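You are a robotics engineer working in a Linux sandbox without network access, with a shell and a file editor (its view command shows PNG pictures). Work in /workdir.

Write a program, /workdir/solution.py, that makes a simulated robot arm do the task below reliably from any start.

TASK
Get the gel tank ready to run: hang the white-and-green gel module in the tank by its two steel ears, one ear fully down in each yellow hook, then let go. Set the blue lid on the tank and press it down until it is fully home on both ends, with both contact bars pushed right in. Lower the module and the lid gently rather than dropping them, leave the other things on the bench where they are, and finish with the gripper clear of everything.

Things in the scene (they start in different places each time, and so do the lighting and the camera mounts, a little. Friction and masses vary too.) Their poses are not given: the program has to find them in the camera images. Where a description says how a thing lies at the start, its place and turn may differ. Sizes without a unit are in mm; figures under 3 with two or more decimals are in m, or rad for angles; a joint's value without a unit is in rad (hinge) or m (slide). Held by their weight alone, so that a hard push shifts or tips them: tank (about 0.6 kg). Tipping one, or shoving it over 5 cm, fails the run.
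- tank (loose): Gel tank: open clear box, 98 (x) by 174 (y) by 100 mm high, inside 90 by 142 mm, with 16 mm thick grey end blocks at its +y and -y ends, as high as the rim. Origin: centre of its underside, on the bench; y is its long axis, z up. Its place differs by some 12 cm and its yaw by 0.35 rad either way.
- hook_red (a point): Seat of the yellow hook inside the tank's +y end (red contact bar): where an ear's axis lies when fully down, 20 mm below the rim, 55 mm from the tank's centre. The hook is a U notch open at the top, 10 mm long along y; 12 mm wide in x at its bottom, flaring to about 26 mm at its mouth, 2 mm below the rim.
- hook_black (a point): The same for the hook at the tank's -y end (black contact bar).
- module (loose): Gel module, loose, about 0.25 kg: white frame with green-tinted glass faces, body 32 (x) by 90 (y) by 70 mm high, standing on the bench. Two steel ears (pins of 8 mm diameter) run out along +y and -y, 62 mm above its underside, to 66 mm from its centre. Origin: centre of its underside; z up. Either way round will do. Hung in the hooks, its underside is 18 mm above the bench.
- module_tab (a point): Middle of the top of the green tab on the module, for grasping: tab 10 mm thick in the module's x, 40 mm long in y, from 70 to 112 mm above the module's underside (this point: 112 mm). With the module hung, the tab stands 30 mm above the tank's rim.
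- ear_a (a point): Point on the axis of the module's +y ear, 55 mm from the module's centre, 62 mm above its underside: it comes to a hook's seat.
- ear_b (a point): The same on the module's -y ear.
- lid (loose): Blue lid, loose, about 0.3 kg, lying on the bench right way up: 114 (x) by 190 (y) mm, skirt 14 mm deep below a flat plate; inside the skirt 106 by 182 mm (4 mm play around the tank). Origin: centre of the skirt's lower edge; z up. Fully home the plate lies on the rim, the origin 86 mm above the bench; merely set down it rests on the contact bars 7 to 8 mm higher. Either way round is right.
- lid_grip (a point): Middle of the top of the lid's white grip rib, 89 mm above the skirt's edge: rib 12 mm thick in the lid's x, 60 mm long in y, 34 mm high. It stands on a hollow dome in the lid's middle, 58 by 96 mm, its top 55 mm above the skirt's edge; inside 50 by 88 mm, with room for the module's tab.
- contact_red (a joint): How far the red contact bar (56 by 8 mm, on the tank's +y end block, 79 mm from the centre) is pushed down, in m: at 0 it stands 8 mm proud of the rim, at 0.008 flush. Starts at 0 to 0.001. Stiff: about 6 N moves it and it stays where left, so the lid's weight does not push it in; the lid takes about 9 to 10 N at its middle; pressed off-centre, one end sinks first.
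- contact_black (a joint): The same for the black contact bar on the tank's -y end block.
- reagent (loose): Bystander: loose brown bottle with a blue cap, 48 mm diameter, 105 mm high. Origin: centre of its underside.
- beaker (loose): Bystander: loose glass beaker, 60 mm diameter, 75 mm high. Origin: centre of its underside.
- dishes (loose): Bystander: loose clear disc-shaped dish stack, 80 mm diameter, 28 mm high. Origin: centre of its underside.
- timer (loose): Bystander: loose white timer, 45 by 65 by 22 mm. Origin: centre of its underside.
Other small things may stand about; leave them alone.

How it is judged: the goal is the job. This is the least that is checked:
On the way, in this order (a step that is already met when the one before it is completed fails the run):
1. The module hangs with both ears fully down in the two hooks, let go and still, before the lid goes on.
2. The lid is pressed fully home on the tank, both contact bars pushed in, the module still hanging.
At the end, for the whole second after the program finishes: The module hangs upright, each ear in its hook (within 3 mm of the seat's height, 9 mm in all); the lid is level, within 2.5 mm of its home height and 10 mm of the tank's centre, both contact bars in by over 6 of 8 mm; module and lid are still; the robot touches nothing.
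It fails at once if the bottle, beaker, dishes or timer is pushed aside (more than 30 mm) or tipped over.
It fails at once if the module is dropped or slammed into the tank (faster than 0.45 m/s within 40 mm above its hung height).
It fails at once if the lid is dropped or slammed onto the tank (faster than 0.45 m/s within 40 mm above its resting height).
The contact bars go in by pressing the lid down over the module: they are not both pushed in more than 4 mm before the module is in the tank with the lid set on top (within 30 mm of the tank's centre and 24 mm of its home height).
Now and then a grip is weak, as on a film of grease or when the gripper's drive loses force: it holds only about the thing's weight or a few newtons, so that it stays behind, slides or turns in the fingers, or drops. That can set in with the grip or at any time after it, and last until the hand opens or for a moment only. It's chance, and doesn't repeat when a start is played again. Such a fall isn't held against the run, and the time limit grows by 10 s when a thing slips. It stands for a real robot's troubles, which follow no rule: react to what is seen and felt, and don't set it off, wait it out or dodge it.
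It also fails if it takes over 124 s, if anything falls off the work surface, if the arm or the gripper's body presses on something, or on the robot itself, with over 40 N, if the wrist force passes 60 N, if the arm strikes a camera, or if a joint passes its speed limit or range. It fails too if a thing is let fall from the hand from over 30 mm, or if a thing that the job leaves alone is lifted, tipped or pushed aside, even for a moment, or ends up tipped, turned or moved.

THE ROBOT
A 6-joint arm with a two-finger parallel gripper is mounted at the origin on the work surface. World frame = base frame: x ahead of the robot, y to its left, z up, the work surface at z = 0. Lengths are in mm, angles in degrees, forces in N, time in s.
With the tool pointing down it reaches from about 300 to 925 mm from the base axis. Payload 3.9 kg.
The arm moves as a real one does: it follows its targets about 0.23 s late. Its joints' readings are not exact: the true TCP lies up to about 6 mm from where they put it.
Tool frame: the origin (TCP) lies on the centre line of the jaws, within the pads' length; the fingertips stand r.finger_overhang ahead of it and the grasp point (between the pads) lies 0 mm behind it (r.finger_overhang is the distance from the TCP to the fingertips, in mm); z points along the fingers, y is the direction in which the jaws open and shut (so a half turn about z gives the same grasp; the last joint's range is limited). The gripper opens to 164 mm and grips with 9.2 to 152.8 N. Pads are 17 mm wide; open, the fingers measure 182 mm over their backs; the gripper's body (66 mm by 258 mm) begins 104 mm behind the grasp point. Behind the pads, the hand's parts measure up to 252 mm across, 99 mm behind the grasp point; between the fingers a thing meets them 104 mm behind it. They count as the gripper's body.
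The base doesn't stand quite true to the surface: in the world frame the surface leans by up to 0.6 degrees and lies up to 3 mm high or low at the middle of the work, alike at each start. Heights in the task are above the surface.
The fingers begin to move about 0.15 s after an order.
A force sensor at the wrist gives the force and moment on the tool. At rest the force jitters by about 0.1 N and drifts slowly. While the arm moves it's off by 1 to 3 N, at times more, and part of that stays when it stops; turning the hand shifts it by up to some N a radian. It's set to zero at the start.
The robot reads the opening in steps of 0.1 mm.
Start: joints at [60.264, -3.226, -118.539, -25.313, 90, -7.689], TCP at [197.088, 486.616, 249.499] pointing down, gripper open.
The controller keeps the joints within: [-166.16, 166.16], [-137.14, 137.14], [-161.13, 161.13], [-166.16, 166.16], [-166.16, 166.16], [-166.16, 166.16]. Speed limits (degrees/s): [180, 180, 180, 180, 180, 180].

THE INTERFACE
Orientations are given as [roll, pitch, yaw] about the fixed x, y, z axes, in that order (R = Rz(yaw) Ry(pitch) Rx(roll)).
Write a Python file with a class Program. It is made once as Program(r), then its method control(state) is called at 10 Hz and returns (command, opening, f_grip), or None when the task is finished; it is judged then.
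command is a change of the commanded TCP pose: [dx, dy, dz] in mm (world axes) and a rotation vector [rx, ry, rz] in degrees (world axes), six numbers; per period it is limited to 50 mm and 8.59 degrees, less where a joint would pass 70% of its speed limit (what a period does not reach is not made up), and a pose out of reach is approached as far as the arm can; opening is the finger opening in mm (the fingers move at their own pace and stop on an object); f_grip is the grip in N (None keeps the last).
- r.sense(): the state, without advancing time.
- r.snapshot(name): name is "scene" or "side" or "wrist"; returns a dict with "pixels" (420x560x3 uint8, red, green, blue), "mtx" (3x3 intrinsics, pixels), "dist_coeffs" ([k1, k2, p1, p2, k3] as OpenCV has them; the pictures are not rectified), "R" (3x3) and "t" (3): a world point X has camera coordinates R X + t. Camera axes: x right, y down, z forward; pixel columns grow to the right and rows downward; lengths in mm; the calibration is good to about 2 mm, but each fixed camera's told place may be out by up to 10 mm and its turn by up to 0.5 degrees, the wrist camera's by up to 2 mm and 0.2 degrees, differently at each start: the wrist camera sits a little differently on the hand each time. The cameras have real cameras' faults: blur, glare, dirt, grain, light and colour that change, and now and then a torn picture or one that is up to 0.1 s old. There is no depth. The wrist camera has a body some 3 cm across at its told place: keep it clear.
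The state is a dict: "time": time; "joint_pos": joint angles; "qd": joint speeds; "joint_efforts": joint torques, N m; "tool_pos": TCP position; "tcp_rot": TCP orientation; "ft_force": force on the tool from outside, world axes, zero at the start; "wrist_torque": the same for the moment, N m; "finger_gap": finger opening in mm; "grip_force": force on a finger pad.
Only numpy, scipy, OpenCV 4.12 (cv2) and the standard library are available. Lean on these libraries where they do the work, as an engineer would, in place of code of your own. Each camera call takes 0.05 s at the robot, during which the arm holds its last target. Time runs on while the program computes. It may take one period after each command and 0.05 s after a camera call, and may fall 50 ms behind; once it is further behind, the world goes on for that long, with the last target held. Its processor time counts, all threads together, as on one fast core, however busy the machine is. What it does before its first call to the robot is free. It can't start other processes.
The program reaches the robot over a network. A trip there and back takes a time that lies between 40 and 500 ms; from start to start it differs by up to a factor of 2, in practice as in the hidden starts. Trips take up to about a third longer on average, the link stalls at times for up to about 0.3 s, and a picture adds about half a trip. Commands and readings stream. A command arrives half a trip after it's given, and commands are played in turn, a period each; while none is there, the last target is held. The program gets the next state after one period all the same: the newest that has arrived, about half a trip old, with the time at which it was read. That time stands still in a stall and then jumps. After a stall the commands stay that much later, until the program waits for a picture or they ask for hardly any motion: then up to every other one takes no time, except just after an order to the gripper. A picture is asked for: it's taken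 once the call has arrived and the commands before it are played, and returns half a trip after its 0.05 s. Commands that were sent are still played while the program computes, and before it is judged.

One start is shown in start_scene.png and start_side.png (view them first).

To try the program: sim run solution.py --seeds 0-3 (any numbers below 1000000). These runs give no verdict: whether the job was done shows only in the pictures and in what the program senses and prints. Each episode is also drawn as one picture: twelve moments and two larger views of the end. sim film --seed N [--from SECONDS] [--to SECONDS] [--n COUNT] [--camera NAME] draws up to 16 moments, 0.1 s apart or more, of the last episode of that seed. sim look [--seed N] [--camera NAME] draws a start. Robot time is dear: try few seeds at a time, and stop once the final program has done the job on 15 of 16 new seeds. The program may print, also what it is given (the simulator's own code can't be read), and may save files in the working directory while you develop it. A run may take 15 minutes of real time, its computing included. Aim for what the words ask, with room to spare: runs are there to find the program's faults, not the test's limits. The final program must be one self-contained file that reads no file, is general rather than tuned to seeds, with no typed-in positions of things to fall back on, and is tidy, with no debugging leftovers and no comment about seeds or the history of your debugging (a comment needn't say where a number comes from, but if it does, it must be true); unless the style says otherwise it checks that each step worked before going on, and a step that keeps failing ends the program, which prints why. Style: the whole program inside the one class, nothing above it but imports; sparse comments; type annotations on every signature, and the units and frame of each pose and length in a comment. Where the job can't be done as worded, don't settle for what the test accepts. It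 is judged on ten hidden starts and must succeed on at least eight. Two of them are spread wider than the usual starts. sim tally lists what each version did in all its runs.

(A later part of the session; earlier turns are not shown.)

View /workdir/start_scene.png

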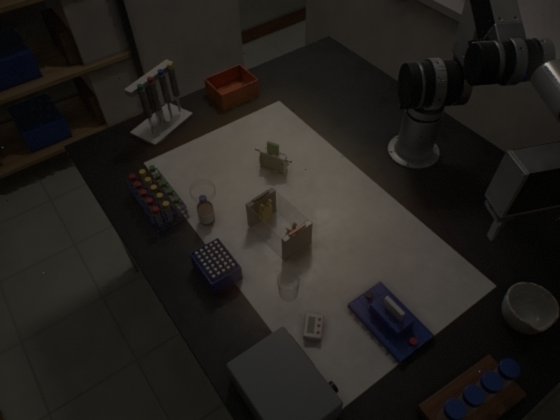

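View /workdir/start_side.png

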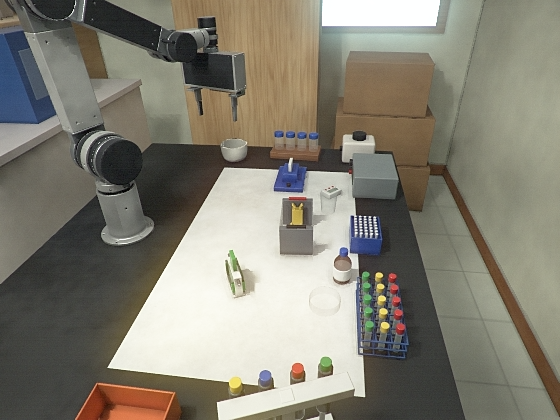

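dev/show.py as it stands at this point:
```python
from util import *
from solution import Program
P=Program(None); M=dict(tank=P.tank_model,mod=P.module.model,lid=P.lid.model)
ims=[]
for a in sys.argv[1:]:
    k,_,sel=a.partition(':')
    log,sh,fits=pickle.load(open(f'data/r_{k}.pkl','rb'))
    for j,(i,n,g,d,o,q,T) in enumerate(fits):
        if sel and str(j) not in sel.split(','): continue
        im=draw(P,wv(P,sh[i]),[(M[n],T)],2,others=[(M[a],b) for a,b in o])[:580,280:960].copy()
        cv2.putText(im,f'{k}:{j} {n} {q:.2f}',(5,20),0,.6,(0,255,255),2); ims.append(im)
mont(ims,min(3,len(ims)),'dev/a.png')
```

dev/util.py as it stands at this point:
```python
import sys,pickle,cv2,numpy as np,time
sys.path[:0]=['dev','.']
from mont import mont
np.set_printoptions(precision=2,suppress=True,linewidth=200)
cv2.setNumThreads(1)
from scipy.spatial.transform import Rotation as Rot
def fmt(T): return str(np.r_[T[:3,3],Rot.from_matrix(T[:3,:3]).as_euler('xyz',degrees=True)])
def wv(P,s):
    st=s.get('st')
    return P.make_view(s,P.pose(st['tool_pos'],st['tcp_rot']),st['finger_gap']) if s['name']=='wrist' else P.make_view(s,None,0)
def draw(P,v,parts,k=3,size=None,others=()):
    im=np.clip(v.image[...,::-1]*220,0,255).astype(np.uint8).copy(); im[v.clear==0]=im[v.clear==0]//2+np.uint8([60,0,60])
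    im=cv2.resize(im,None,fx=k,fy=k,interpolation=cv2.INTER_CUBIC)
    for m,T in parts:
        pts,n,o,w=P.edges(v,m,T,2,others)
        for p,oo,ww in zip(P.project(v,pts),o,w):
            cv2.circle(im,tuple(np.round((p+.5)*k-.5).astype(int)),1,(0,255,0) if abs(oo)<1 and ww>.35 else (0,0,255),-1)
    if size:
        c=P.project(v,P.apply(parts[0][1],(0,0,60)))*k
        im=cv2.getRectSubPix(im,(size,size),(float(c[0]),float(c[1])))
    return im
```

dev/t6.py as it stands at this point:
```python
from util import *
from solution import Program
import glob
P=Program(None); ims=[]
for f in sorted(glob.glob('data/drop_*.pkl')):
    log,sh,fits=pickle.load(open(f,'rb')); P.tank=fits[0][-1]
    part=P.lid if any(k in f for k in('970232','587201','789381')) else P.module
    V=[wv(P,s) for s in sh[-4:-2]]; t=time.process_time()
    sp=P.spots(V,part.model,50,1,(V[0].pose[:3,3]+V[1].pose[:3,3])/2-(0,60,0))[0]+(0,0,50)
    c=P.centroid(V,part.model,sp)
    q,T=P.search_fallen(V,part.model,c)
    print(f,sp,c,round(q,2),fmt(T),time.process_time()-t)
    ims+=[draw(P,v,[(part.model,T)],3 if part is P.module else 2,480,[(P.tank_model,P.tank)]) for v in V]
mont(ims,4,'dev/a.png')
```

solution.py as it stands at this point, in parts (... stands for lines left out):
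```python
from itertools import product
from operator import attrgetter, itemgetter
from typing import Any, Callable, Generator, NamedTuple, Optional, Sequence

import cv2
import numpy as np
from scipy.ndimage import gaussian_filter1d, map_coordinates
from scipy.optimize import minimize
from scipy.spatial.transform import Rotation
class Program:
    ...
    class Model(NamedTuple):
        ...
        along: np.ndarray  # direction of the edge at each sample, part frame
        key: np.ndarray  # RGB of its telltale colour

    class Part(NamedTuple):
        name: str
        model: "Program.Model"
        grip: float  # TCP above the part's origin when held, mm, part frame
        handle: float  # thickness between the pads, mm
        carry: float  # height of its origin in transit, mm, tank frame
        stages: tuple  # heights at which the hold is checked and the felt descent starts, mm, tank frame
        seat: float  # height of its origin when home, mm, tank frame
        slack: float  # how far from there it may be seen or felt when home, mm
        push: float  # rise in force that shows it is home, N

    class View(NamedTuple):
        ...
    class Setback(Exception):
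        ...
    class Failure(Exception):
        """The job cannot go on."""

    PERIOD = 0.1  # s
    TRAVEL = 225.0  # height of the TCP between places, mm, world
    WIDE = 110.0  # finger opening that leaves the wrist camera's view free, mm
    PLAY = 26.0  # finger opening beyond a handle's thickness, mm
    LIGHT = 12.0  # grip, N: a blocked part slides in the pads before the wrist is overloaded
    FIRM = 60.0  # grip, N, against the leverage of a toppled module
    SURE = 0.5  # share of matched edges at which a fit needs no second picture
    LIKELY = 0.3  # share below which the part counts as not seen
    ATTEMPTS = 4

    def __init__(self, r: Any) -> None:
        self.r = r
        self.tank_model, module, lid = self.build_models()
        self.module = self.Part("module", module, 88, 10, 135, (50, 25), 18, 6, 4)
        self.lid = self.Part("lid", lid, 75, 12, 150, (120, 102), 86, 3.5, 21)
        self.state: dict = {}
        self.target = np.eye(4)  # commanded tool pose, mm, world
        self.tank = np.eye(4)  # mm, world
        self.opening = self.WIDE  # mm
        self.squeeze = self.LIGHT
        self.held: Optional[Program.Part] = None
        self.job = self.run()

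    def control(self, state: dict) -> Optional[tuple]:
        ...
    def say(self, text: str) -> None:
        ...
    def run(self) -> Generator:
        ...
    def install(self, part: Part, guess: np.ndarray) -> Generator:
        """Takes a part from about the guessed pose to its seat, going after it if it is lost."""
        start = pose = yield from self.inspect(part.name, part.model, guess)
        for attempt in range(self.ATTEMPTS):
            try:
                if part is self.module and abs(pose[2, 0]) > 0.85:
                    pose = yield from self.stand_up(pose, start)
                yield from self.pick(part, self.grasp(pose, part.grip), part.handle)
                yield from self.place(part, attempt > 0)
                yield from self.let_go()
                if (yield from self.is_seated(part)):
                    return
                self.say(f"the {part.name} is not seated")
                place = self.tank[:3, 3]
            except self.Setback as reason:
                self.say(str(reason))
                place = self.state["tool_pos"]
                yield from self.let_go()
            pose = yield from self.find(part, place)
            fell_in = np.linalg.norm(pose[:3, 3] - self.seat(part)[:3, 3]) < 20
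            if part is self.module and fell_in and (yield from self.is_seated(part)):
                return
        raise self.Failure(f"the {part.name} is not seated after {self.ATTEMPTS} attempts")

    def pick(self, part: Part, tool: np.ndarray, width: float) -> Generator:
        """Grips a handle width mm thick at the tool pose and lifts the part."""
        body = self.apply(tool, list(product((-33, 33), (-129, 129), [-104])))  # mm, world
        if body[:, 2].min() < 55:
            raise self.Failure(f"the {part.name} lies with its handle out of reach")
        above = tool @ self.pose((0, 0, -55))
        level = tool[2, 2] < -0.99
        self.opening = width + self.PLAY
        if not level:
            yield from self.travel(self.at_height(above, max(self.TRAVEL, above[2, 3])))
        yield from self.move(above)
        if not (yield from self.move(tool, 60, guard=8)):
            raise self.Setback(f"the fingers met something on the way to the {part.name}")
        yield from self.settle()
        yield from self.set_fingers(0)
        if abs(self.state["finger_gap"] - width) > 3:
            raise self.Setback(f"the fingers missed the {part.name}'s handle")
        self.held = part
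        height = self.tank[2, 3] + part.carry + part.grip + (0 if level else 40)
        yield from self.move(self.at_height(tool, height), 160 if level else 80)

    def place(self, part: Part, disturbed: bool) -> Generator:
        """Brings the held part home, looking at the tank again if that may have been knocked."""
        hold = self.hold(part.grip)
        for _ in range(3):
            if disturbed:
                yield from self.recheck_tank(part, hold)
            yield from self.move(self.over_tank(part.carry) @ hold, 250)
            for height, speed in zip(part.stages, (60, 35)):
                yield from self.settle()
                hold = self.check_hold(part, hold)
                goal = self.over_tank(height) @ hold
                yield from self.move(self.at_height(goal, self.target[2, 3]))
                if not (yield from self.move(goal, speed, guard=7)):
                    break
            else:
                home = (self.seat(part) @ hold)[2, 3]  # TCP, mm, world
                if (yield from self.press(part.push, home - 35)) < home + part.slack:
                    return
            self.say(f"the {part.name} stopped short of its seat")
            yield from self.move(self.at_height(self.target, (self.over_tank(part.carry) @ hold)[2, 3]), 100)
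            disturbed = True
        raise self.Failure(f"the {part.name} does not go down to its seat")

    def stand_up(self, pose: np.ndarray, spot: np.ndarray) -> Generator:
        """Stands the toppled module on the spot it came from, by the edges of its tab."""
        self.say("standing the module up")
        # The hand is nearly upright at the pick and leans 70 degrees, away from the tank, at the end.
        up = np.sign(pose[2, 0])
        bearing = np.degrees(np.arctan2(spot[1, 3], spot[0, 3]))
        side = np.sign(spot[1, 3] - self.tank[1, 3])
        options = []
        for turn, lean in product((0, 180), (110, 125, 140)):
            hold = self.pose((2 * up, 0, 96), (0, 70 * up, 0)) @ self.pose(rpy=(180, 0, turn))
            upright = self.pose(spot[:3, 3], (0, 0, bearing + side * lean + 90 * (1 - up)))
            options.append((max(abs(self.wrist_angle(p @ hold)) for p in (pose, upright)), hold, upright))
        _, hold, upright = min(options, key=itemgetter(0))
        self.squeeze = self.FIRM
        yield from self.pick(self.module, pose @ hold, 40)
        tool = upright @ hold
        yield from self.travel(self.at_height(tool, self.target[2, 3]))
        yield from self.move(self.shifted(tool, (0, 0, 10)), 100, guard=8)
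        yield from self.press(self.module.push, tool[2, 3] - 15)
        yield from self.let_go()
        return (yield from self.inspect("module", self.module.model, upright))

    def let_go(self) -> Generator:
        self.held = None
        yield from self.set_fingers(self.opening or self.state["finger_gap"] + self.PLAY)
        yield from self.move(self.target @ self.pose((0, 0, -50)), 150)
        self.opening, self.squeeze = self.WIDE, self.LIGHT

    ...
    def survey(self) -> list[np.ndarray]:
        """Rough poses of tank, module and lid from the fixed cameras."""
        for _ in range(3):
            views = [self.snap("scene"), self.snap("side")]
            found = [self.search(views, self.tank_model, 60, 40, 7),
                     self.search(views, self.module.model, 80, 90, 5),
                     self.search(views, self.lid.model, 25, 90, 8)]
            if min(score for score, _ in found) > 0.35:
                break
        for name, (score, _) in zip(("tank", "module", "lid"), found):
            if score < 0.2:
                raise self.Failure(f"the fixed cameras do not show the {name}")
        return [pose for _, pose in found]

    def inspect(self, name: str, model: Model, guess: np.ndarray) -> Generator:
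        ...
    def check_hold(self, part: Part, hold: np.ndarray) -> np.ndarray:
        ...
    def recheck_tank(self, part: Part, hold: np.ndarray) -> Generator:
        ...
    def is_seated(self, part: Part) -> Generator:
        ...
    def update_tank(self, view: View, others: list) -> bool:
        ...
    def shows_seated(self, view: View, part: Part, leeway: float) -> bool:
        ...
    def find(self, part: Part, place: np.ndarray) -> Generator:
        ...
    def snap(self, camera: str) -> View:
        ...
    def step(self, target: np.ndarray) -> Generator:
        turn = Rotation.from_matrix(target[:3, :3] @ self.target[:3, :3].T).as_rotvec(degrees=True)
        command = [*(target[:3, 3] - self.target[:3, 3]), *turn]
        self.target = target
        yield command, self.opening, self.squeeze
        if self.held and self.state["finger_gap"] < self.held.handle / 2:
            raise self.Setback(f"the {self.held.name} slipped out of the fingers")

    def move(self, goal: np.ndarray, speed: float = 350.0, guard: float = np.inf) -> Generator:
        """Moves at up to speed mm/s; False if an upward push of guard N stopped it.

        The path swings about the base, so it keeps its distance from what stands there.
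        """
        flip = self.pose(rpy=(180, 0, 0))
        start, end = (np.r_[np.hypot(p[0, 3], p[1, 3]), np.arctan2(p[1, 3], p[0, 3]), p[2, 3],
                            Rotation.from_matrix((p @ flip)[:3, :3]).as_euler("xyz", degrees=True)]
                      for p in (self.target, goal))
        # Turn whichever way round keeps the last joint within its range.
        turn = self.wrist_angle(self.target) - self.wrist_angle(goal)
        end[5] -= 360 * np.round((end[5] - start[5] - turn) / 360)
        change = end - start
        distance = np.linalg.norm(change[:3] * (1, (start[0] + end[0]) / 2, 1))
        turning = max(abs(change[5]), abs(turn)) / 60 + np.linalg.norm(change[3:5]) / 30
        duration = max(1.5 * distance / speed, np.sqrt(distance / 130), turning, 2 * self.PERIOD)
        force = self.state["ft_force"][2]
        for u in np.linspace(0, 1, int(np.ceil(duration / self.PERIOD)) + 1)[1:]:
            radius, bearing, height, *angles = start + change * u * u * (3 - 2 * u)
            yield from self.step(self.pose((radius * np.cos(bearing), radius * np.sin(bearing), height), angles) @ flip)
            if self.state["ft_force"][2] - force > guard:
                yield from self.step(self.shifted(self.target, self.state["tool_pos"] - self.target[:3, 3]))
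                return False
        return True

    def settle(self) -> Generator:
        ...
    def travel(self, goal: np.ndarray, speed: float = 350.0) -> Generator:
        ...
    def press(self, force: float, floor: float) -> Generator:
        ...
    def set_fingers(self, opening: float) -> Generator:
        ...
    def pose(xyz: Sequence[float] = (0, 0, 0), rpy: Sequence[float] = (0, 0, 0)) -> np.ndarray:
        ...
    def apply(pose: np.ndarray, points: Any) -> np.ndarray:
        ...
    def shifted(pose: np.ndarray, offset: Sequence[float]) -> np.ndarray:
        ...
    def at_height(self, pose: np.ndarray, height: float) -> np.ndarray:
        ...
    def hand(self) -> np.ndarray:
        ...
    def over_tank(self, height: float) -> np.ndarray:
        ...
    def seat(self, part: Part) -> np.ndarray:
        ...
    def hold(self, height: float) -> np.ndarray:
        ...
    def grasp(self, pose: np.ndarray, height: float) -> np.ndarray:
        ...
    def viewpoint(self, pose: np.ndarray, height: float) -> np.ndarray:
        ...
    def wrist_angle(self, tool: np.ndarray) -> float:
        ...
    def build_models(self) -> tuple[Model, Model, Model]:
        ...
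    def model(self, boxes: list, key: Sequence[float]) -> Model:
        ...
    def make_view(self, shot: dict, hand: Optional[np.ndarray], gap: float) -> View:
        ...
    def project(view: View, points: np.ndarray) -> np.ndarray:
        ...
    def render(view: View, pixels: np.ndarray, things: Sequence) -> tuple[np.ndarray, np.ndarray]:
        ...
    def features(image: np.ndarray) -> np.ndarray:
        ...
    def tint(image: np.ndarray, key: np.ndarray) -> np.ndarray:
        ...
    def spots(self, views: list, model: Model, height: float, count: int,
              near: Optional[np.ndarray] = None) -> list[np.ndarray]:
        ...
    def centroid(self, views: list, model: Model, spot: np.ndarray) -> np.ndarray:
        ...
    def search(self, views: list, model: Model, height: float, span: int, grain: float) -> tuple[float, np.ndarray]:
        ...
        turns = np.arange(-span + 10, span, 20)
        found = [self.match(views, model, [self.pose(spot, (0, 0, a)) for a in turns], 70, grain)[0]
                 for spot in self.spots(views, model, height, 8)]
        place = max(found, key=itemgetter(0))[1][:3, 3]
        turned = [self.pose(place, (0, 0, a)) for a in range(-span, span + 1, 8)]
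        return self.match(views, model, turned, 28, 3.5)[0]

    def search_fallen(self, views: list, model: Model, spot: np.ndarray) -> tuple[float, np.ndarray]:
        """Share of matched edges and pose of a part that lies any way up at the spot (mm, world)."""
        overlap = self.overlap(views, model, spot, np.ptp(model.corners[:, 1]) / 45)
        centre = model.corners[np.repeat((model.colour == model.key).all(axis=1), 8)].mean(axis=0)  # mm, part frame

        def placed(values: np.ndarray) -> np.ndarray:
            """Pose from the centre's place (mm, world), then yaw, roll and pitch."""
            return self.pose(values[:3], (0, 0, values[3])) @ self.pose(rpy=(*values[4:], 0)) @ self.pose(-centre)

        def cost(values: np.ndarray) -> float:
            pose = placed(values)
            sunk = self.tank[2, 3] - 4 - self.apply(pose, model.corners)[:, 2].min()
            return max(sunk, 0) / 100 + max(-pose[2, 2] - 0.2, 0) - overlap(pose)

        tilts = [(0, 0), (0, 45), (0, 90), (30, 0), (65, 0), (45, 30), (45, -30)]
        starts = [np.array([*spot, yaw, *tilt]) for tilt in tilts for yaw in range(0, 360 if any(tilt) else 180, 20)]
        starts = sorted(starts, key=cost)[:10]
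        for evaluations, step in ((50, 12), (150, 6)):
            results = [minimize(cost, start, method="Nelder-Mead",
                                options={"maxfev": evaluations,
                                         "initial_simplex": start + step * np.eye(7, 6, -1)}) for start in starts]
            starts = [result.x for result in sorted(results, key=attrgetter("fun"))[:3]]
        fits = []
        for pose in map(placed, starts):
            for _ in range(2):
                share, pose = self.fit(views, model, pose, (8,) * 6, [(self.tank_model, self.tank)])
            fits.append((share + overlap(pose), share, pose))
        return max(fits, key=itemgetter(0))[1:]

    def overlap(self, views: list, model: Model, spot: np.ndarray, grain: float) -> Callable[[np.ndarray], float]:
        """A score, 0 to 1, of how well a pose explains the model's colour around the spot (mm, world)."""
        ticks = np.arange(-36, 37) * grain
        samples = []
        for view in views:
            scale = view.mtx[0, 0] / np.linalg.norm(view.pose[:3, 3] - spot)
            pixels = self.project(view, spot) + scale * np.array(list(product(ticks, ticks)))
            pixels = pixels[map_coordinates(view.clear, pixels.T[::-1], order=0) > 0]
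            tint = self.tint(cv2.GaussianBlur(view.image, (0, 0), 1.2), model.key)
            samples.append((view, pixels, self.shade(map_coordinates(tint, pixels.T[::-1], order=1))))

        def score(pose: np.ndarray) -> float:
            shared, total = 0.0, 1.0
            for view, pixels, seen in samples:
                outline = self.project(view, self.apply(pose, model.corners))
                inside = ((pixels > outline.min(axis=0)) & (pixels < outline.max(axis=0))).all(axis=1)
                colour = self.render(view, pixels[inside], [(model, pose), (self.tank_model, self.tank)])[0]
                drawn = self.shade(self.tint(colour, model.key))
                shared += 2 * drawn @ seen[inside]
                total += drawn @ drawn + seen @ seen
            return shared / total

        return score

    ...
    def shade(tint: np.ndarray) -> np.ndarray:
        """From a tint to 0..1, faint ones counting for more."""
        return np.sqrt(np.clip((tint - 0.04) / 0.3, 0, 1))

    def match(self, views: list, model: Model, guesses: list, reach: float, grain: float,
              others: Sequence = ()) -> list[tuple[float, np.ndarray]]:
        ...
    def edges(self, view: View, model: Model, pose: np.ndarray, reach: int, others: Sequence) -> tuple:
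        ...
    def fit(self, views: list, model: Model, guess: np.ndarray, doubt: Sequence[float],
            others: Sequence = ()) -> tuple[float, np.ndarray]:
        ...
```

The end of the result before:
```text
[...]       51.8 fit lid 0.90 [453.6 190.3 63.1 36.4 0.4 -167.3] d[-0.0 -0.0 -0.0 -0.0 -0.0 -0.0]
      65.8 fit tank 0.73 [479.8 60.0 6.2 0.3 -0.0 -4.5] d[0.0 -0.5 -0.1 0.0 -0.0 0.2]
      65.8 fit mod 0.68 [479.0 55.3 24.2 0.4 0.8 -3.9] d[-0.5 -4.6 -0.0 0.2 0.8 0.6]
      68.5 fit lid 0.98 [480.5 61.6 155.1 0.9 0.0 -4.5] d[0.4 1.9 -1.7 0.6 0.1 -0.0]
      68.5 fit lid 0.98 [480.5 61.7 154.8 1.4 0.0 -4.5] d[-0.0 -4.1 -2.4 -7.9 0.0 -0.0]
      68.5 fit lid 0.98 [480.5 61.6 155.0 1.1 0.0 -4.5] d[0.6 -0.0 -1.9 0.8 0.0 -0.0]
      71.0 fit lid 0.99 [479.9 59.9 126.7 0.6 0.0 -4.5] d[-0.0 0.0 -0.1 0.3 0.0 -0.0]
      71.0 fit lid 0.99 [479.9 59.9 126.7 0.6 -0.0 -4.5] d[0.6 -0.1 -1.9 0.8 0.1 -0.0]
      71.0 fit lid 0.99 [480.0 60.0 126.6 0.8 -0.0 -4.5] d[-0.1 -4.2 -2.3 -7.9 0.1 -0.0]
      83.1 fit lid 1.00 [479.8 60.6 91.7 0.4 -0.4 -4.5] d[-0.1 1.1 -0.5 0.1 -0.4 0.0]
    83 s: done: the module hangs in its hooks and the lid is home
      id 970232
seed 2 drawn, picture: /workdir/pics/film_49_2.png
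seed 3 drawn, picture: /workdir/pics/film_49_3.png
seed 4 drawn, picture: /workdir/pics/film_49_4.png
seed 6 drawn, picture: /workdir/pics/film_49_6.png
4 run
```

```bash
cd /workdir; cp data/r_212918.pkl data/drop2_212918.pkl; sim film --seed 3 --from 29 --to 35.2 --n 8 --camera scene;  sim film --seed 3 --from 32 --to 35.2 --n 4 --camera wrist; python3 dev/show.py 212918:2,7,13; ls pics | tail -8
```

View /workdir/pics/film_49_3.png

View /workdir/dev/a.png

```text
picture: /workdir/pics/part_1_3.png
picture: /workdir/pics/part_2_3.png
look_5.png
look_6.png
look_7.png
look_8.png
look_9.png
part_0_6.png
part_1_3.png
part_2_3.png
```

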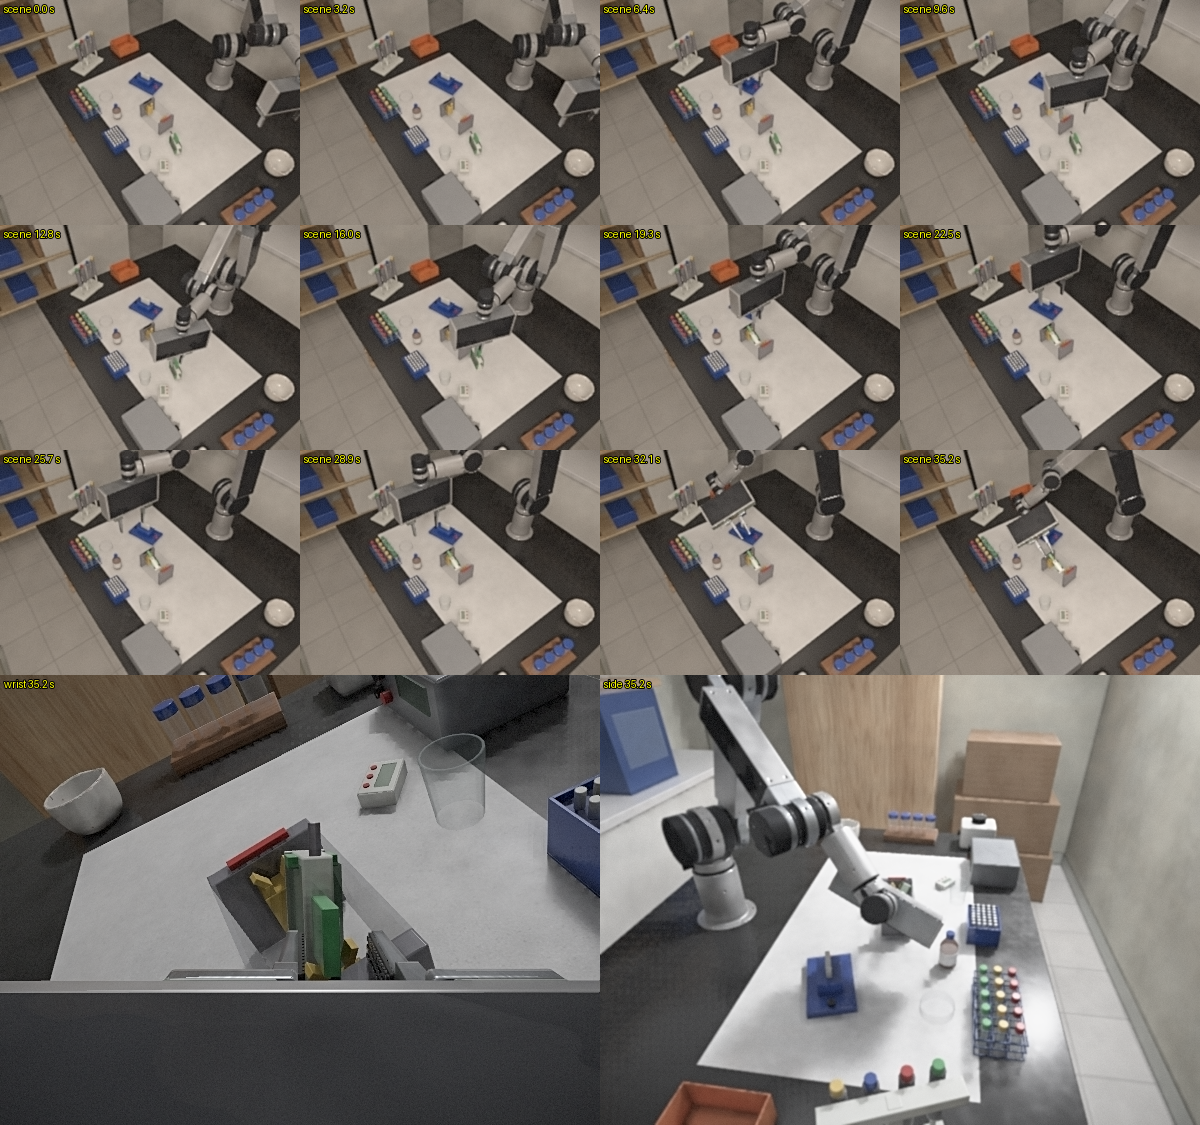

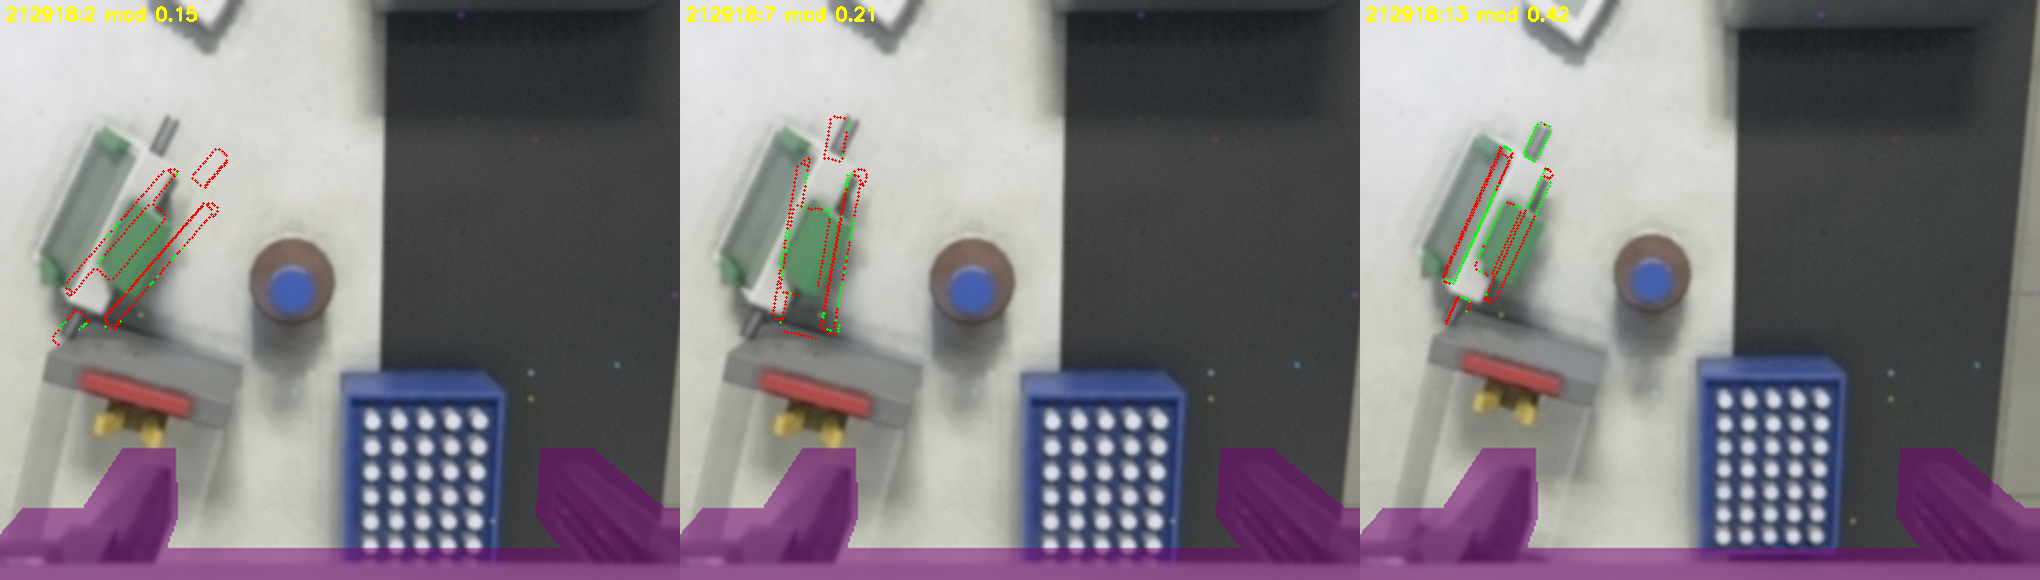

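```bash
cd /workdir; python3 - <<'E'
s=open('/workdir/solution.py').read()
def rep(a,b):
    global s
    assert a in s,a; s=s.replace(a,b)
a=s.index("    def search_fallen("); b=s.index("    def overlap(")
s=s[:a]+'''    def search_fallen(self, views: list, model: Model, spot: np.ndarray) -> tuple[float, np.ndarray]:
        """Share of matched edges and pose of a part that lies any way up at the spot (mm, world)."""
        overlap = self.overlap(views, model, spot, np.ptp(model.corners[:, 1]) / 40)
        top = model.corners[:, 2].max()
        centre = np.array([0, 0, top / 2])  # mm, part frame

        def placed(values: np.ndarray) -> np.ndarray:
            """Pose from the centre's place (mm, world), then yaw, roll and pitch."""
            return self.pose(values[:3], (0, 0, values[3])) @ self.pose(rpy=(*values[4:], 0)) @ self.pose(-centre)

        def cost(values: np.ndarray) -> float:
            pose = placed(values)
            sunk = self.tank[2, 3] - 6 - self.apply(pose, model.corners)[:, 2].min()
            return max(sunk, 0) / 200 + max(-pose[2, 2] - 0.2, 0) - overlap(pose)

        def descend(start: np.ndarray, step: float, evaluations: int) -> np.ndarray:
            options = {"maxfev": evaluations, "initial_simplex": start + step * np.eye(7, 6, -1)}
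            return minimize(cost, start, method="Nelder-Mead", options=options).x

        starts = []
        for tilt in (0, 0), (0, 30), (0, 60), (0, 90), (35, 0), (70, 0), (45, 30), (45, -30):
            trials = []
            for yaw, level in product(range(0, 360 if any(tilt) else 180, 20), (0.25, 0.5, 0.75)):
                values = np.array([*spot, yaw, *tilt])
                values[:3] += spot - self.apply(placed(values), (0, 0, level * top))
                trials.append(values)
            starts += [descend(values, 10, 45) for values in sorted(trials, key=cost)[:2]]
        fits = []
        for start in sorted(starts, key=cost)[:6]:
            pose = placed(descend(start, 6, 110))
            for _ in range(2):
                share, pose = self.fit(views, model, pose, (8,) * 6, [(self.tank_model, self.tank)])
            fits.append((share + overlap(pose), share, pose))
            if share > 0.65 and overlap(pose) > 0.8:
                break
        return max(fits, key=itemgetter(0))[1:]

'''+s[b:]
rep("from operator import attrgetter, itemgetter","from operator import itemgetter")
rep("ticks = np.arange(-36, 37) * grain","ticks = np.arange(-32, 33) * grain")
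rep("np.clip((tint - 0.04) / 0.3, 0, 1)","np.clip((tint - 0.03) / 0.25, 0, 1)")

a=s.index("    def stand_up("); b=s.index("    def let_go(")
s=s[:a]+'''    def plan_grasp(self, part: Part, pose: np.ndarray) -> tuple[np.ndarray, float]:
        """A hold that keeps the hand off tank and bench, the usual one if it will do, and its width in mm."""
        walls = [((45 * s, 49 * s), (-87, 87), (0, 100)) for s in (1, -1)]  # mm, tank frame
        low = np.vstack([self.tank_model.low, np.min(walls, axis=2)]) - 2
        high = np.vstack([self.tank_model.high, np.max(walls, axis=2)]) + 2
        body = list(product((-33, 33), (-129, 129), [-104]))  # mm, tool frame
        options = []
        for (turn, width), lean, rise in product(zip((90, 0), part.handle), (0, 25, -25, 50, -50, 70, -70), (0, 9)):
            hold = self.pose((0, 0, part.grip + rise), (0, lean, turn)) @ self.pose(rpy=(180, 0, 0))
            tool = pose @ hold
            inner = (width + self.PLAY) / 2
            fingers = self.apply(tool, [(x, s * (inner + y), z) for x, s, z in product((-9, 0, 9), (1, -1), range(11, -150, -4))
                                        for y in (0, 5, 9 + 0.1 * (11 - z))])
            local = self.apply(np.linalg.inv(self.tank), fingers)[:, None]
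            headroom = self.apply(tool, body)[:, 2].min() - self.tank[2, 3]
            if ((local > low) & (local < high)).all(axis=2).any() or local[..., 2].min() < -2 or headroom < 55:
                continue
            # Things on the bench stand up to about 110 mm high; a hold other than the usual costs a regrasp.
            cost = 3 * max(110 - headroom, 0) + abs(lean) + rise + (30 if lean or not turn else 0)
            options.append((cost, hold, width))
        if not options:
            raise self.Failure(f"the {part.name} lies with its handle out of reach")
        return min(options, key=itemgetter(0))[1:]

    def stand_up(self, part: Part, pose: np.ndarray, hold: np.ndarray, width: float, spot: np.ndarray) -> Generator:
        """Takes a fallen part by an unusual hold and stands it on the spot it came from."""
        self.say(f"standing the {part.name} up")
        # At the end the hand leans away from the tank and a little towards the base.
        bearing = np.degrees(np.arctan2(spot[1, 3], spot[0, 3]))
        side = np.sign(spot[1, 3] - self.tank[1, 3])
        own = np.degrees(np.arctan2(-hold[1, 2], -hold[0, 2]))
        options = []
        for turn, heading in product((0, 180), (95, 110, 125, 140)):
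            turned = hold @ self.pose(rpy=(0, 0, turn))
            upright = self.pose(spot[:3, 3], (0, 0, bearing + side * heading - own))
            strain = max(110, *(abs(self.wrist_angle(p @ turned)) for p in (pose, upright)))
            options.append((strain + abs(heading - 120) / 5, turned, upright))
        _, hold, upright = min(options, key=itemgetter(0))
        self.squeeze = self.FIRM
        yield from self.pick(part, pose @ hold, width)
        tool = upright @ hold
        yield from self.travel(self.at_height(tool, self.target[2, 3]))
        yield from self.move(self.shifted(tool, (0, 0, 12)), 100, guard=8)
        yield from self.press(self.TOUCH, tool[2, 3] - 15)
        yield from self.let_go()
        return (yield from self.inspect(part.name, part.model, upright))

'''+s[b:]
rep('''                if part is self.module and abs(pose[2, 0]) > 0.85:
                    pose = yield from self.stand_up(pose, start)
                yield from self.pick(part, self.grasp(pose, part.grip), part.handle)
                yield from self.place(part, attempt > 0)
''','''                hold, width = self.plan_grasp(part, pose)
                if not np.allclose(hold[:3, :3], self.hold(part.grip)[:3, :3]):
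                    pose = yield from self.stand_up(part, pose, hold, width, start)
                    hold = self.hold(part.grip)
                yield from self.pick(part, self.grasp(pose, hold[2, 3]), part.handle[0])
                yield from self.place(part, hold, attempt > 0)
''')
rep("def place(self, part: Part, disturbed","def place(self, part: Part, hold: np.ndarray, disturbed")
rep('''        hold = self.hold(part.grip)
        for _ in range(3):
            if disturbed''','''        for _ in range(3):
            if disturbed''')
rep('''        body = self.apply(tool, list(product((-33, 33), (-129, 129), [-104])))  # mm, world
        if body[:, 2].min() < 55:
            raise self.Failure(f"the {part.name} lies with its handle out of reach")
''','')
rep("self.move(tool, 60, guard=8)","self.move(tool, 60 if level else 25, guard=6)")
rep("self.held.handle / 2","self.held.handle[0] / 2")
rep("handle: float  # thickness between the pads, mm","handle: tuple  # thickness and length of its handle, mm, part frame")
rep("88, 10, 135, (50, 25), 18, 6, 4)","88, (10, 40), 135, (50, 25), 18, 6, self.TOUCH)")
rep("75, 12, 150","75, (12, 60), 150")
rep("leverage of a toppled module\n","leverage of a toppled part\n    TOUCH = 4.5  # rise in force, N, that shows a part has been set down\n")
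rep("if self.state[\"ft_force\"][2] - force > guard:","if np.linalg.norm(self.state[\"ft_force\"] - force) > guard:")
rep("force = self.state[\"ft_force\"][2]\n        for u","force = self.state[\"ft_force\"]\n        for u")
rep("if an upward push of guard N","if a push of guard N")
open('/workdir/solution.py','w').write(s)
E
cat > dev/t6.py <<'E'
from util import *
from solution import Program
import glob
P=Program(None); ims=[]
D=[(f,slice(-4,-2)) for f in sorted(glob.glob('data/drop_*.pkl'))]+[('data/drop2_212918.pkl',slice(-2,None)),('data/drop2_212918.pkl',slice(-5,-3))]
for f,sl in D:
    log,sh,fits=pickle.load(open(f,'rb')); P.tank=fits[0][-1]
    part=P.lid if any(k in f for k in('970232','587201','789381')) else P.module
    V=[wv(P,s) for s in sh[sl]]; t=time.process_time()
    sp=P.spots(V,part.model,50,1,(V[0].pose[:3,3]+V[1].pose[:3,3])/2-(0,40,0))[0]+(0,0,50)
    c=P.centroid(V,part.model,sp)
    q,T=P.search_fallen(V,part.model,c)
    try: h,w=P.plan_grasp(part,T); g=fmt(h)+str(w)+fmt(T@h)
    except P.Failure as e: g=e
    print(f,c,round(q,2),fmt(T),round(time.process_time()-t,1),'\n     ',g)
    ims+=[draw(P,v,[(part.model,T)],3 if part is P.module else 2,480,[(P.tank_model,P.tank)]) for v in V[:1]]
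mont(ims,4,'dev/a.png')
P.tank=P.pose((529.7,32.3,5.4),(0,0,3.6)); T=P.pose((537.4,63.8,70),(57.8,22.5,-13.2)); h,w=P.plan_grasp(P.module,T); print(fmt(h),w,fmt(T@h))
E
python3 dev/t6.py
```

View /workdir/dev/a.png

```text
data/drop_212918.pkl [626.87 193.94  60.97] 0.59 [569.79 210.94  16.88  44.24  88.83  16.38] 8.9 
      [  0.   0.  88. 180. -70.   0.]40[ 647.58  169.81   18.16 -179.14   19.16  -27.57]
data/drop_511123.pkl [471.11 -66.45  50.22] 0.72 [471.27 -66.11   3.54   0.79   0.04  -7.86] 6.0 
      [  0.   0.  88. 180.   0.  90.]10[ 471.17  -67.31   91.53 -179.96   -0.79   82.13]
data/drop_580451.pkl [551.83 -85.6   91.41] 0.77 [544.51 -49.75  77.92  39.11  28.03 -10.79] 5.6 
      [  0.   0.  88. 180.   0.  90.]10[ 565.63 -110.29  138.19 -145.54  -33.84   58.29]
data/drop_587201.pkl [625.12 106.07 118.09] 0.95 [624.36  88.27  95.55  -0.86  -0.3   11.9 ] 6.0 
      [  0.   0.  75. 180.   0.  90.]12[623.74  89.29 170.54 179.7    0.86 101.9 ]
data/drop_677079.pkl [540.37  33.79  60.89] 0.71 [537.91  72.69  72.35  71.41  -4.2   -2.6 ] 6.8 
      the module lies with its handle out of reach
data/drop_789381.pkl [714.43  28.42  20.  ] 0.33 [725.33  34.67  79.12  -7.7    6.92  89.46] 9.4 
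      [  0.   0.  75. 180.   0.  90.]12[ 715.36   43.72  152.9  -173.02    7.64 -179.61]
data/drop_888800.pkl [488.1  266.27  54.92] 0.68 [485.94 271.89   5.12   1.21   0.06  14.91] 6.1 
      [  0.   0.  88. 180.   0.  90.]10[ 486.51  270.12   93.1  -179.94   -1.21  104.91]
data/drop_970232.pkl [461.81 171.53  62.85] 0.95 [ 457.99  171.38   69.64   41.65    0.17 -166.6 ] 5.7 
      [  0.   0.  75. 180.   0.  90.]12[ 446.28  219.83  125.68 -179.77  -41.65  -76.75]
data/drop2_212918.pkl [622.48 168.03  98.01] 0.76 [587.83 190.98  12.64   1.11  30.   -28.21] 9.2 
      [  0.   0.  88. 180.   0.  90.]10[ 625.79  168.67   88.83 -149.99   -0.96   61.23]
data/drop2_212918.pkl [622.02 169.82  94.26] 0.75 [587.58 190.6   12.75   0.94  30.13 -28.31] 9.3 
      [  0.   0.  88. 180.   0.  90.]10[ 625.78  168.38   88.85 -149.86   -0.82   61.22]
Traceback (most recent call last):
  File "/workdir/dev/t6.py", line 18, in <module>
    P.tank=P.pose((529.7,32.3,5.4),(0,0,3.6)); T=P.pose((537.4,63.8,70),(57.8,22.5,-13.2)); h,w=P.plan_grasp(P.module,T); print(fmt(h),w,fmt(T@h))
                                                                                                ~~~~~~~~~~~~^^^^^^^^^^^^
  File "/workdir/solution.py", line 184, in plan_grasp
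    raise self.Failure(f"the {part.name} lies with its handle out of reach")
solution.Program.Failure: the module lies with its handle out of reach
```

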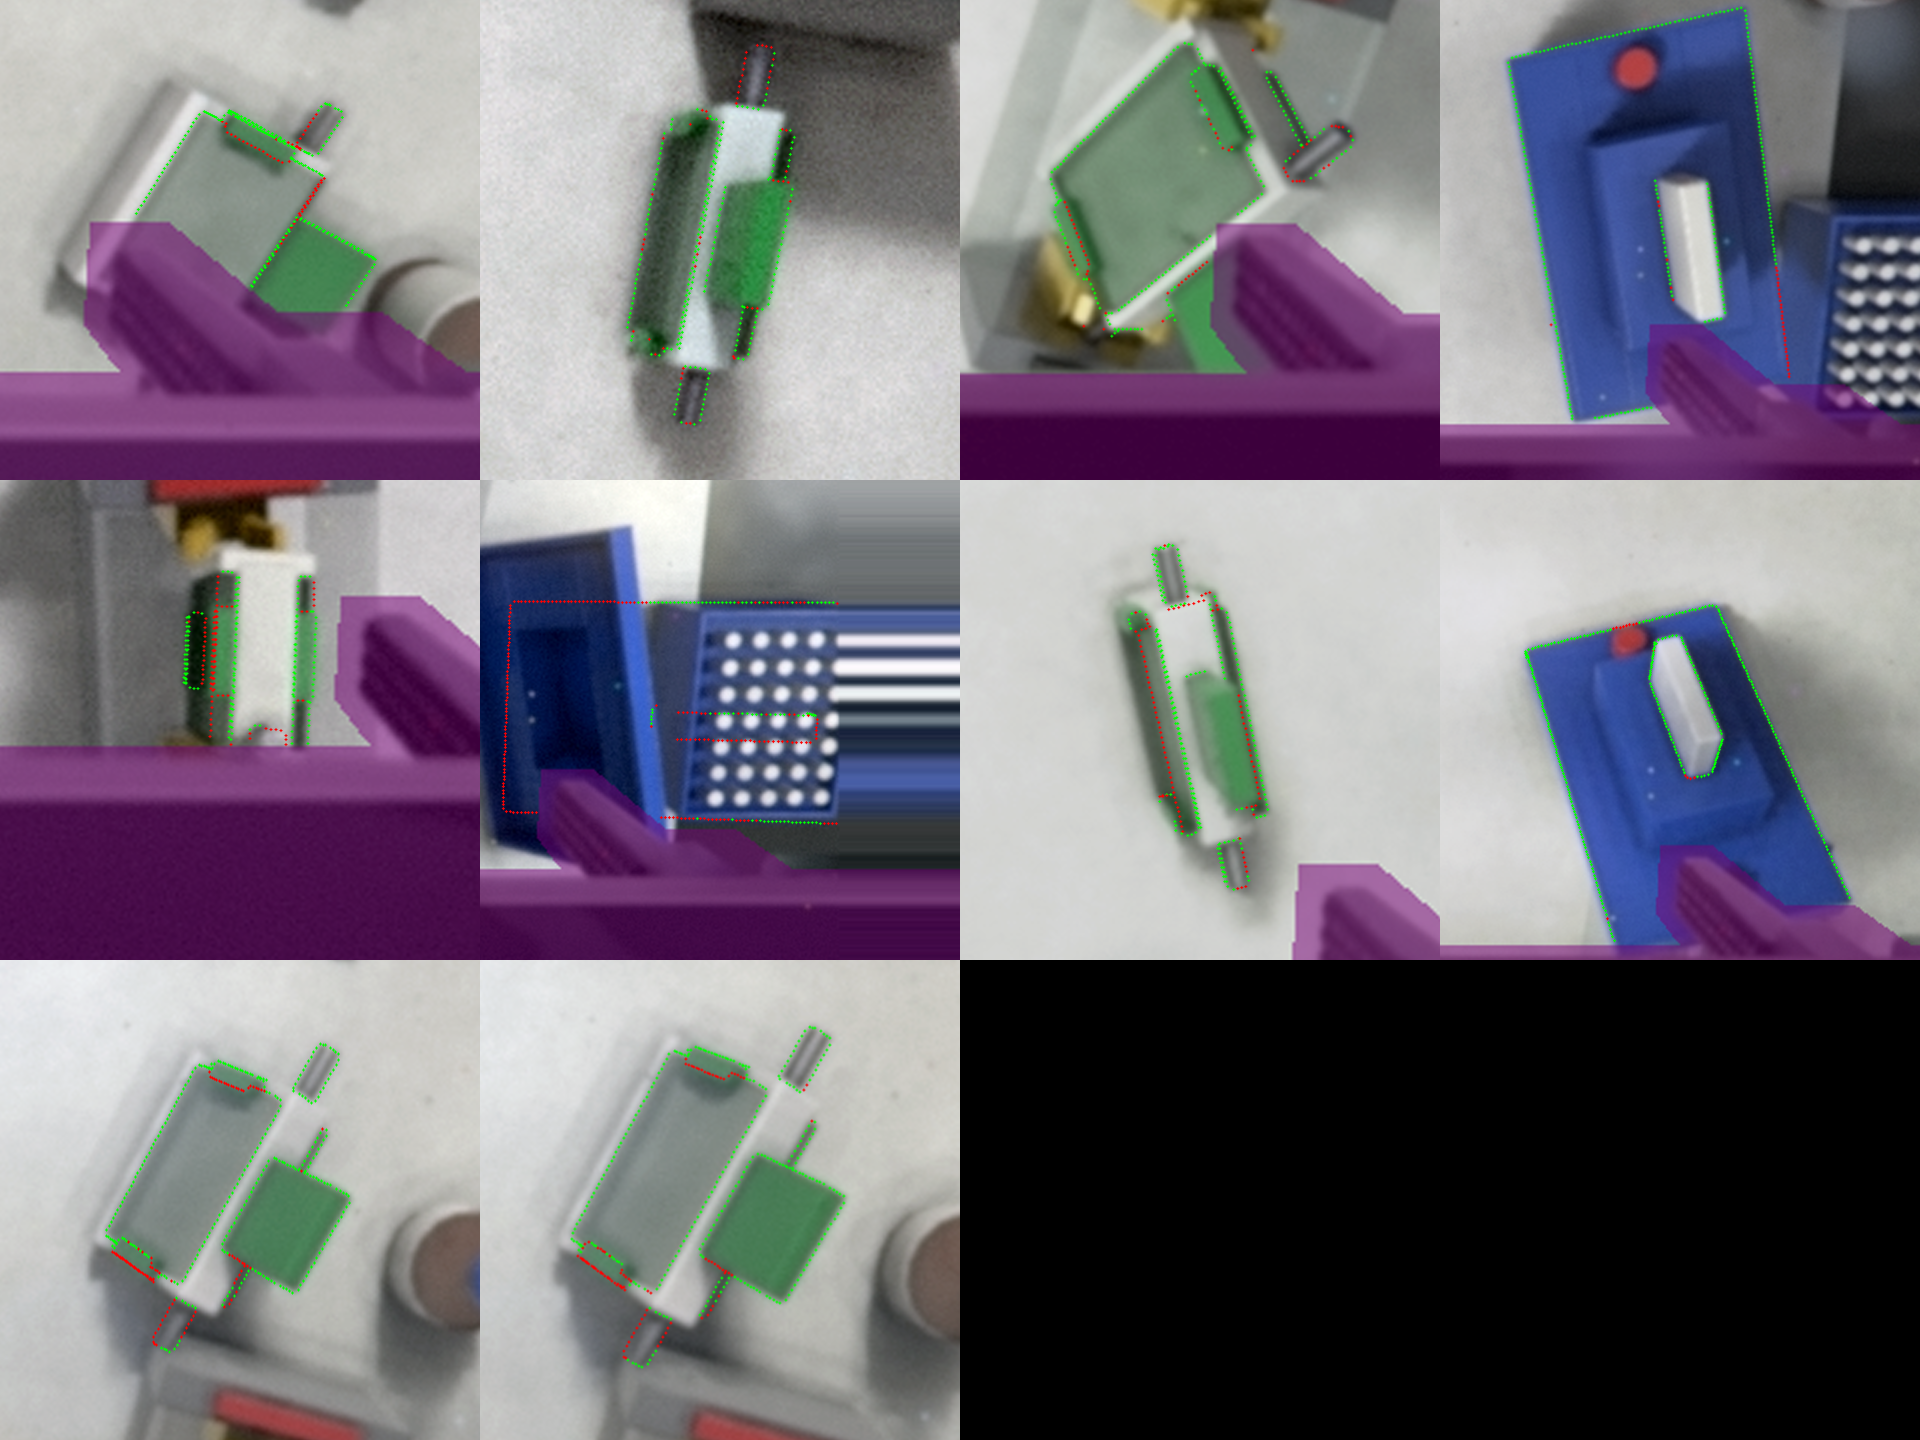

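```bash
cd /workdir; python3 - <<'E'
s=open('/workdir/solution.py').read()
def rep(a,b):
    global s
    assert a in s,a; s=s.replace(a,b)
rep('''        for (turn, width), lean, rise in product(zip((90, 0), part.handle), (0, 25, -25, 50, -50, 70, -70), (0, 9)):
            hold = self.pose((0, 0, part.grip + rise), (0, lean, turn)) @ self.pose(rpy=(180, 0, 0))
''','''        leans = (0, 25, -25, 50, -50, 70, -70)
        for (turn, width), lean, rise, shallow in product(zip((90, 0), part.handle), leans, (0, 9), (0, 1)):
            back = shallow * abs(lean) / (5 if turn else 14)  # mm along the fingers
            hold = self.pose((0, 0, part.grip + rise), (0, lean, turn)) @ self.pose((0, 0, back), (180, 0, 0))
''')
rep('''            fingers = self.apply(tool, [(x, s * (inner + y), z) for x, s, z in product((-9, 0, 9), (1, -1), range(11, -150, -4))
                                        for y in (0, 5, 9 + 0.1 * (11 - z))])
            local = self.apply(np.linalg.inv(self.tank), fingers)[:, None]
''','''            fingers = [(x, s * (inner + y), z) for x, s, z in product((-9, 0, 9), (1, -1), range(11, -150, -4))
                       for y in (0, 5, 10 - 0.1 * z)]  # mm, tool frame, with the way in
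            local = self.apply(np.linalg.inv(self.tank) @ tool, fingers)[:, None]
''')
rep("abs(lean) + rise + (30","abs(lean) + rise + back + (30")
rep("local[..., 2].min() < -2","local[..., 2].min() < 1")
open('/workdir/solution.py','w').write(s)
E
python3 - <<'E'
import sys; sys.path.insert(0,'dev')
from util import *
from solution import Program
P=Program(None);P.tank=P.pose((529.7,32.3,5.4),(0,0,3.6))
for T in [P.pose((537.4,63.8,70),(57.8,22.5,-13.2)),P.pose((537.9,72.7,72.35),(71.4,-4.2,-2.6)),P.pose((500,300,20),(0,90,30)),P.pose((500,300,17),(0,-90,130)),P.pose((500,300,5),(0,0,30))]:
    t=time.process_time()
    try: h,w=P.plan_grasp(P.module,T); print(fmt(h),w,fmt(T@h),time.process_time()-t)
    except P.Failure as e: print(e)
E
cat > dev/inj2.py <<'E'
class _Inj(_Log):
    done=False
    def step(s,t):
        yield from super().step(t)
        k=int(s.r.shots[0]['pixels'].astype(np.int64).sum()%100000) if s.r.shots else 0
        name,dist={12918:('module',290),77079:('module',60),37193:('module',330),17249:('module',240),87201:('lid',10)}.get(k,('',0))
        if s.held and s.held.name==name and t[2,3]>215 and not s.done:
            if np.linalg.norm(t[:2,3]-s.tank[:2,3])<dist:
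                s.done=True; s.opening=s.held.handle[0]+1.5; s.left=4; print('  INJECT',s.state['time'])
        if s.done and getattr(s,'left',0)>0:
            s.left-=1
            if s.left==0: s.opening=0
    def plan_grasp(s,part,pose):
        h,w=super().plan_grasp(part,pose); print('  plan',_f(pose),'|',_f(h),w); return h,w
Program=_Inj
VERB=False
E
python3 dev/mk.py dev/inj2.py; sim run dev/run.py --seeds 2,3,9,10
```

```text
[  0.     7.66 103.43 180.    50.    90.  ] 10 [ 541.3   -22.82  126.91 -157.31   -7.2    73.8 ] 0.12086498400000001
[  0.    13.16 101.79 180.    70.    90.  ] 10 [530.43 -19.33 117.16 175.8   -1.4   87.5 ] 0.12049050300000008
[ -4.7    0.    89.71 180.   -70.     0.  ] 40 [577.69 344.86  24.7  180.    20.    30.  ] 0.12488904600000006
[  4.7    0.    89.71 180.    70.     0.  ] 40 [557.66 231.28  21.7  180.   -20.   130.  ] 0.12425695699999961
[  0.   0.  88. 180.   0.  90.] 10 [ 500.  300.   93. -180.    0.  120.] 0.12403194600000012
seed 2: stopped at 124.01 s: out of time (124.01 s, 4.13 s of it while the program computed)
  peaks (forces smoothed over 0.04 s; joint_speed as a share of its limit): {'wrist_N': 23.78, 'joint_speed': 0.37}
  printed:
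      plan 465.0 408.4 6.0 0.1 -0.0 -22.1 | 0.0 0.0 88.0 180.0 0.0 90.0 10
      INJECT 17.6583
      low grip force 18.5 0.0
    19 s: the module slipped out of the fingers
      plan 582.3 247.4 22.7 125.4 88.7 97.0 | -4.7 0.0 89.7 180.0 -70.0 0.0 40
    29 s: standing the module up
      plan 486.9 -251.4 3.3 -0.1 -0.3 -17.2 | 0.0 0.0 75.0 180.0 0.0 90.0 12
seed 3: stopped at 124.01 s: out of time (124.01 s, 3.38 s of it while the program computed)
  peaks (forces smoothed over 0.04 s; joint_speed as a share of its limit): {'wrist_N': 27.92, 'joint_speed': 0.48}
  printed:
      plan 552.4 228.3 4.7 0.2 0.0 -16.1 | 0.0 0.0 88.0 180.0 0.0 90.0 10
      INJECT 16.6
      low grip force 17.4 0.0
    18 s: the module slipped out of the fingers
      plan 542.8 68.2 74.7 62.6 14.0 -9.1 | 0.0 0.0 88.0 180.0 25.0 90.0 10
    27 s: standing the module up
      plan 409.1 -249.3 5.1 0.1 0.2 19.1 | 0.0 0.0 75.0 180.0 0.0 90.0 12
seed 9: ran (127.23 s, 6.64 s of it while the program computed)
  peaks (forces smoothed over 0.04 s; joint_speed as a share of its limit): {'wrist_N': 28.12, 'joint_speed': 0.45}
  printed:
      plan 434.3 -318.1 2.1 0.1 0.2 22.3 | 0.0 0.0 88.0 180.0 0.0 90.0 10
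      INJECT 20.675
      low grip force 21.4 0.0
    22 s: the module slipped out of the fingers
      plan 472.0 -281.6 2.3 0.2 0.3 -121.1 | 0.0 0.0 88.0 180.0 0.0 90.0 10
      plan 478.5 269.0 6.9 0.2 -0.2 -37.8 | 0.0 0.0 75.0 180.0 0.0 90.0 12
      low grip force 69.1 7.4
    70 s: the lid slipped out of the fingers
      plan 478.1 270.0 6.7 -0.5 -0.2 141.8 | 0.0 0.0 75.0 180.0 0.0 90.0 12
    87 s: the lid slipped out of the fingers
      plan 477.3 270.0 6.6 -0.5 -0.1 141.3 | 0.0 0.0 75.0 180.0 0.0 90.0 12
    126 s: done: the module hangs in its hooks and the lid is home
      id 217249
seed 10: ran (115.81 s, 4.97 s of it while the program computed)
  peaks (forces smoothed over 0.04 s; joint_speed as a share of its limit): {'wrist_N': 24.57, 'joint_speed': 0.22}
  printed:
      plan 495.2 417.4 6.1 0.1 -0.1 33.5 | 0.0 0.0 88.0 180.0 0.0 90.0 10
      INJECT 17.8833
      low grip force 18.7 0.0
    19 s: the module slipped out of the fingers
      plan 527.0 328.4 4.9 0.9 -0.1 18.3 | 0.0 0.0 88.0 180.0 0.0 90.0 10
      plan 436.8 -411.7 3.0 -0.1 -0.3 -17.3 | 0.0 0.0 75.0 180.0 0.0 90.0 12
      low grip force 70.8 0.0
    71 s: the lid slipped out of the fingers
      plan 436.1 -411.2 3.3 0.1 0.4 162.6 | 0.0 0.0 75.0 180.0 0.0 90.0 12
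    114 s: done: the module hangs in its hooks and the lid is home
      id 237193
seed 2 drawn, picture: /workdir/pics/film_53_2.png
seed 3 drawn, picture: /workdir/pics/film_53_3.png
seed 9 drawn, picture: /workdir/pics/film_53_9.png
seed 10 drawn, picture: /workdir/pics/film_53_10.png
4 run
```

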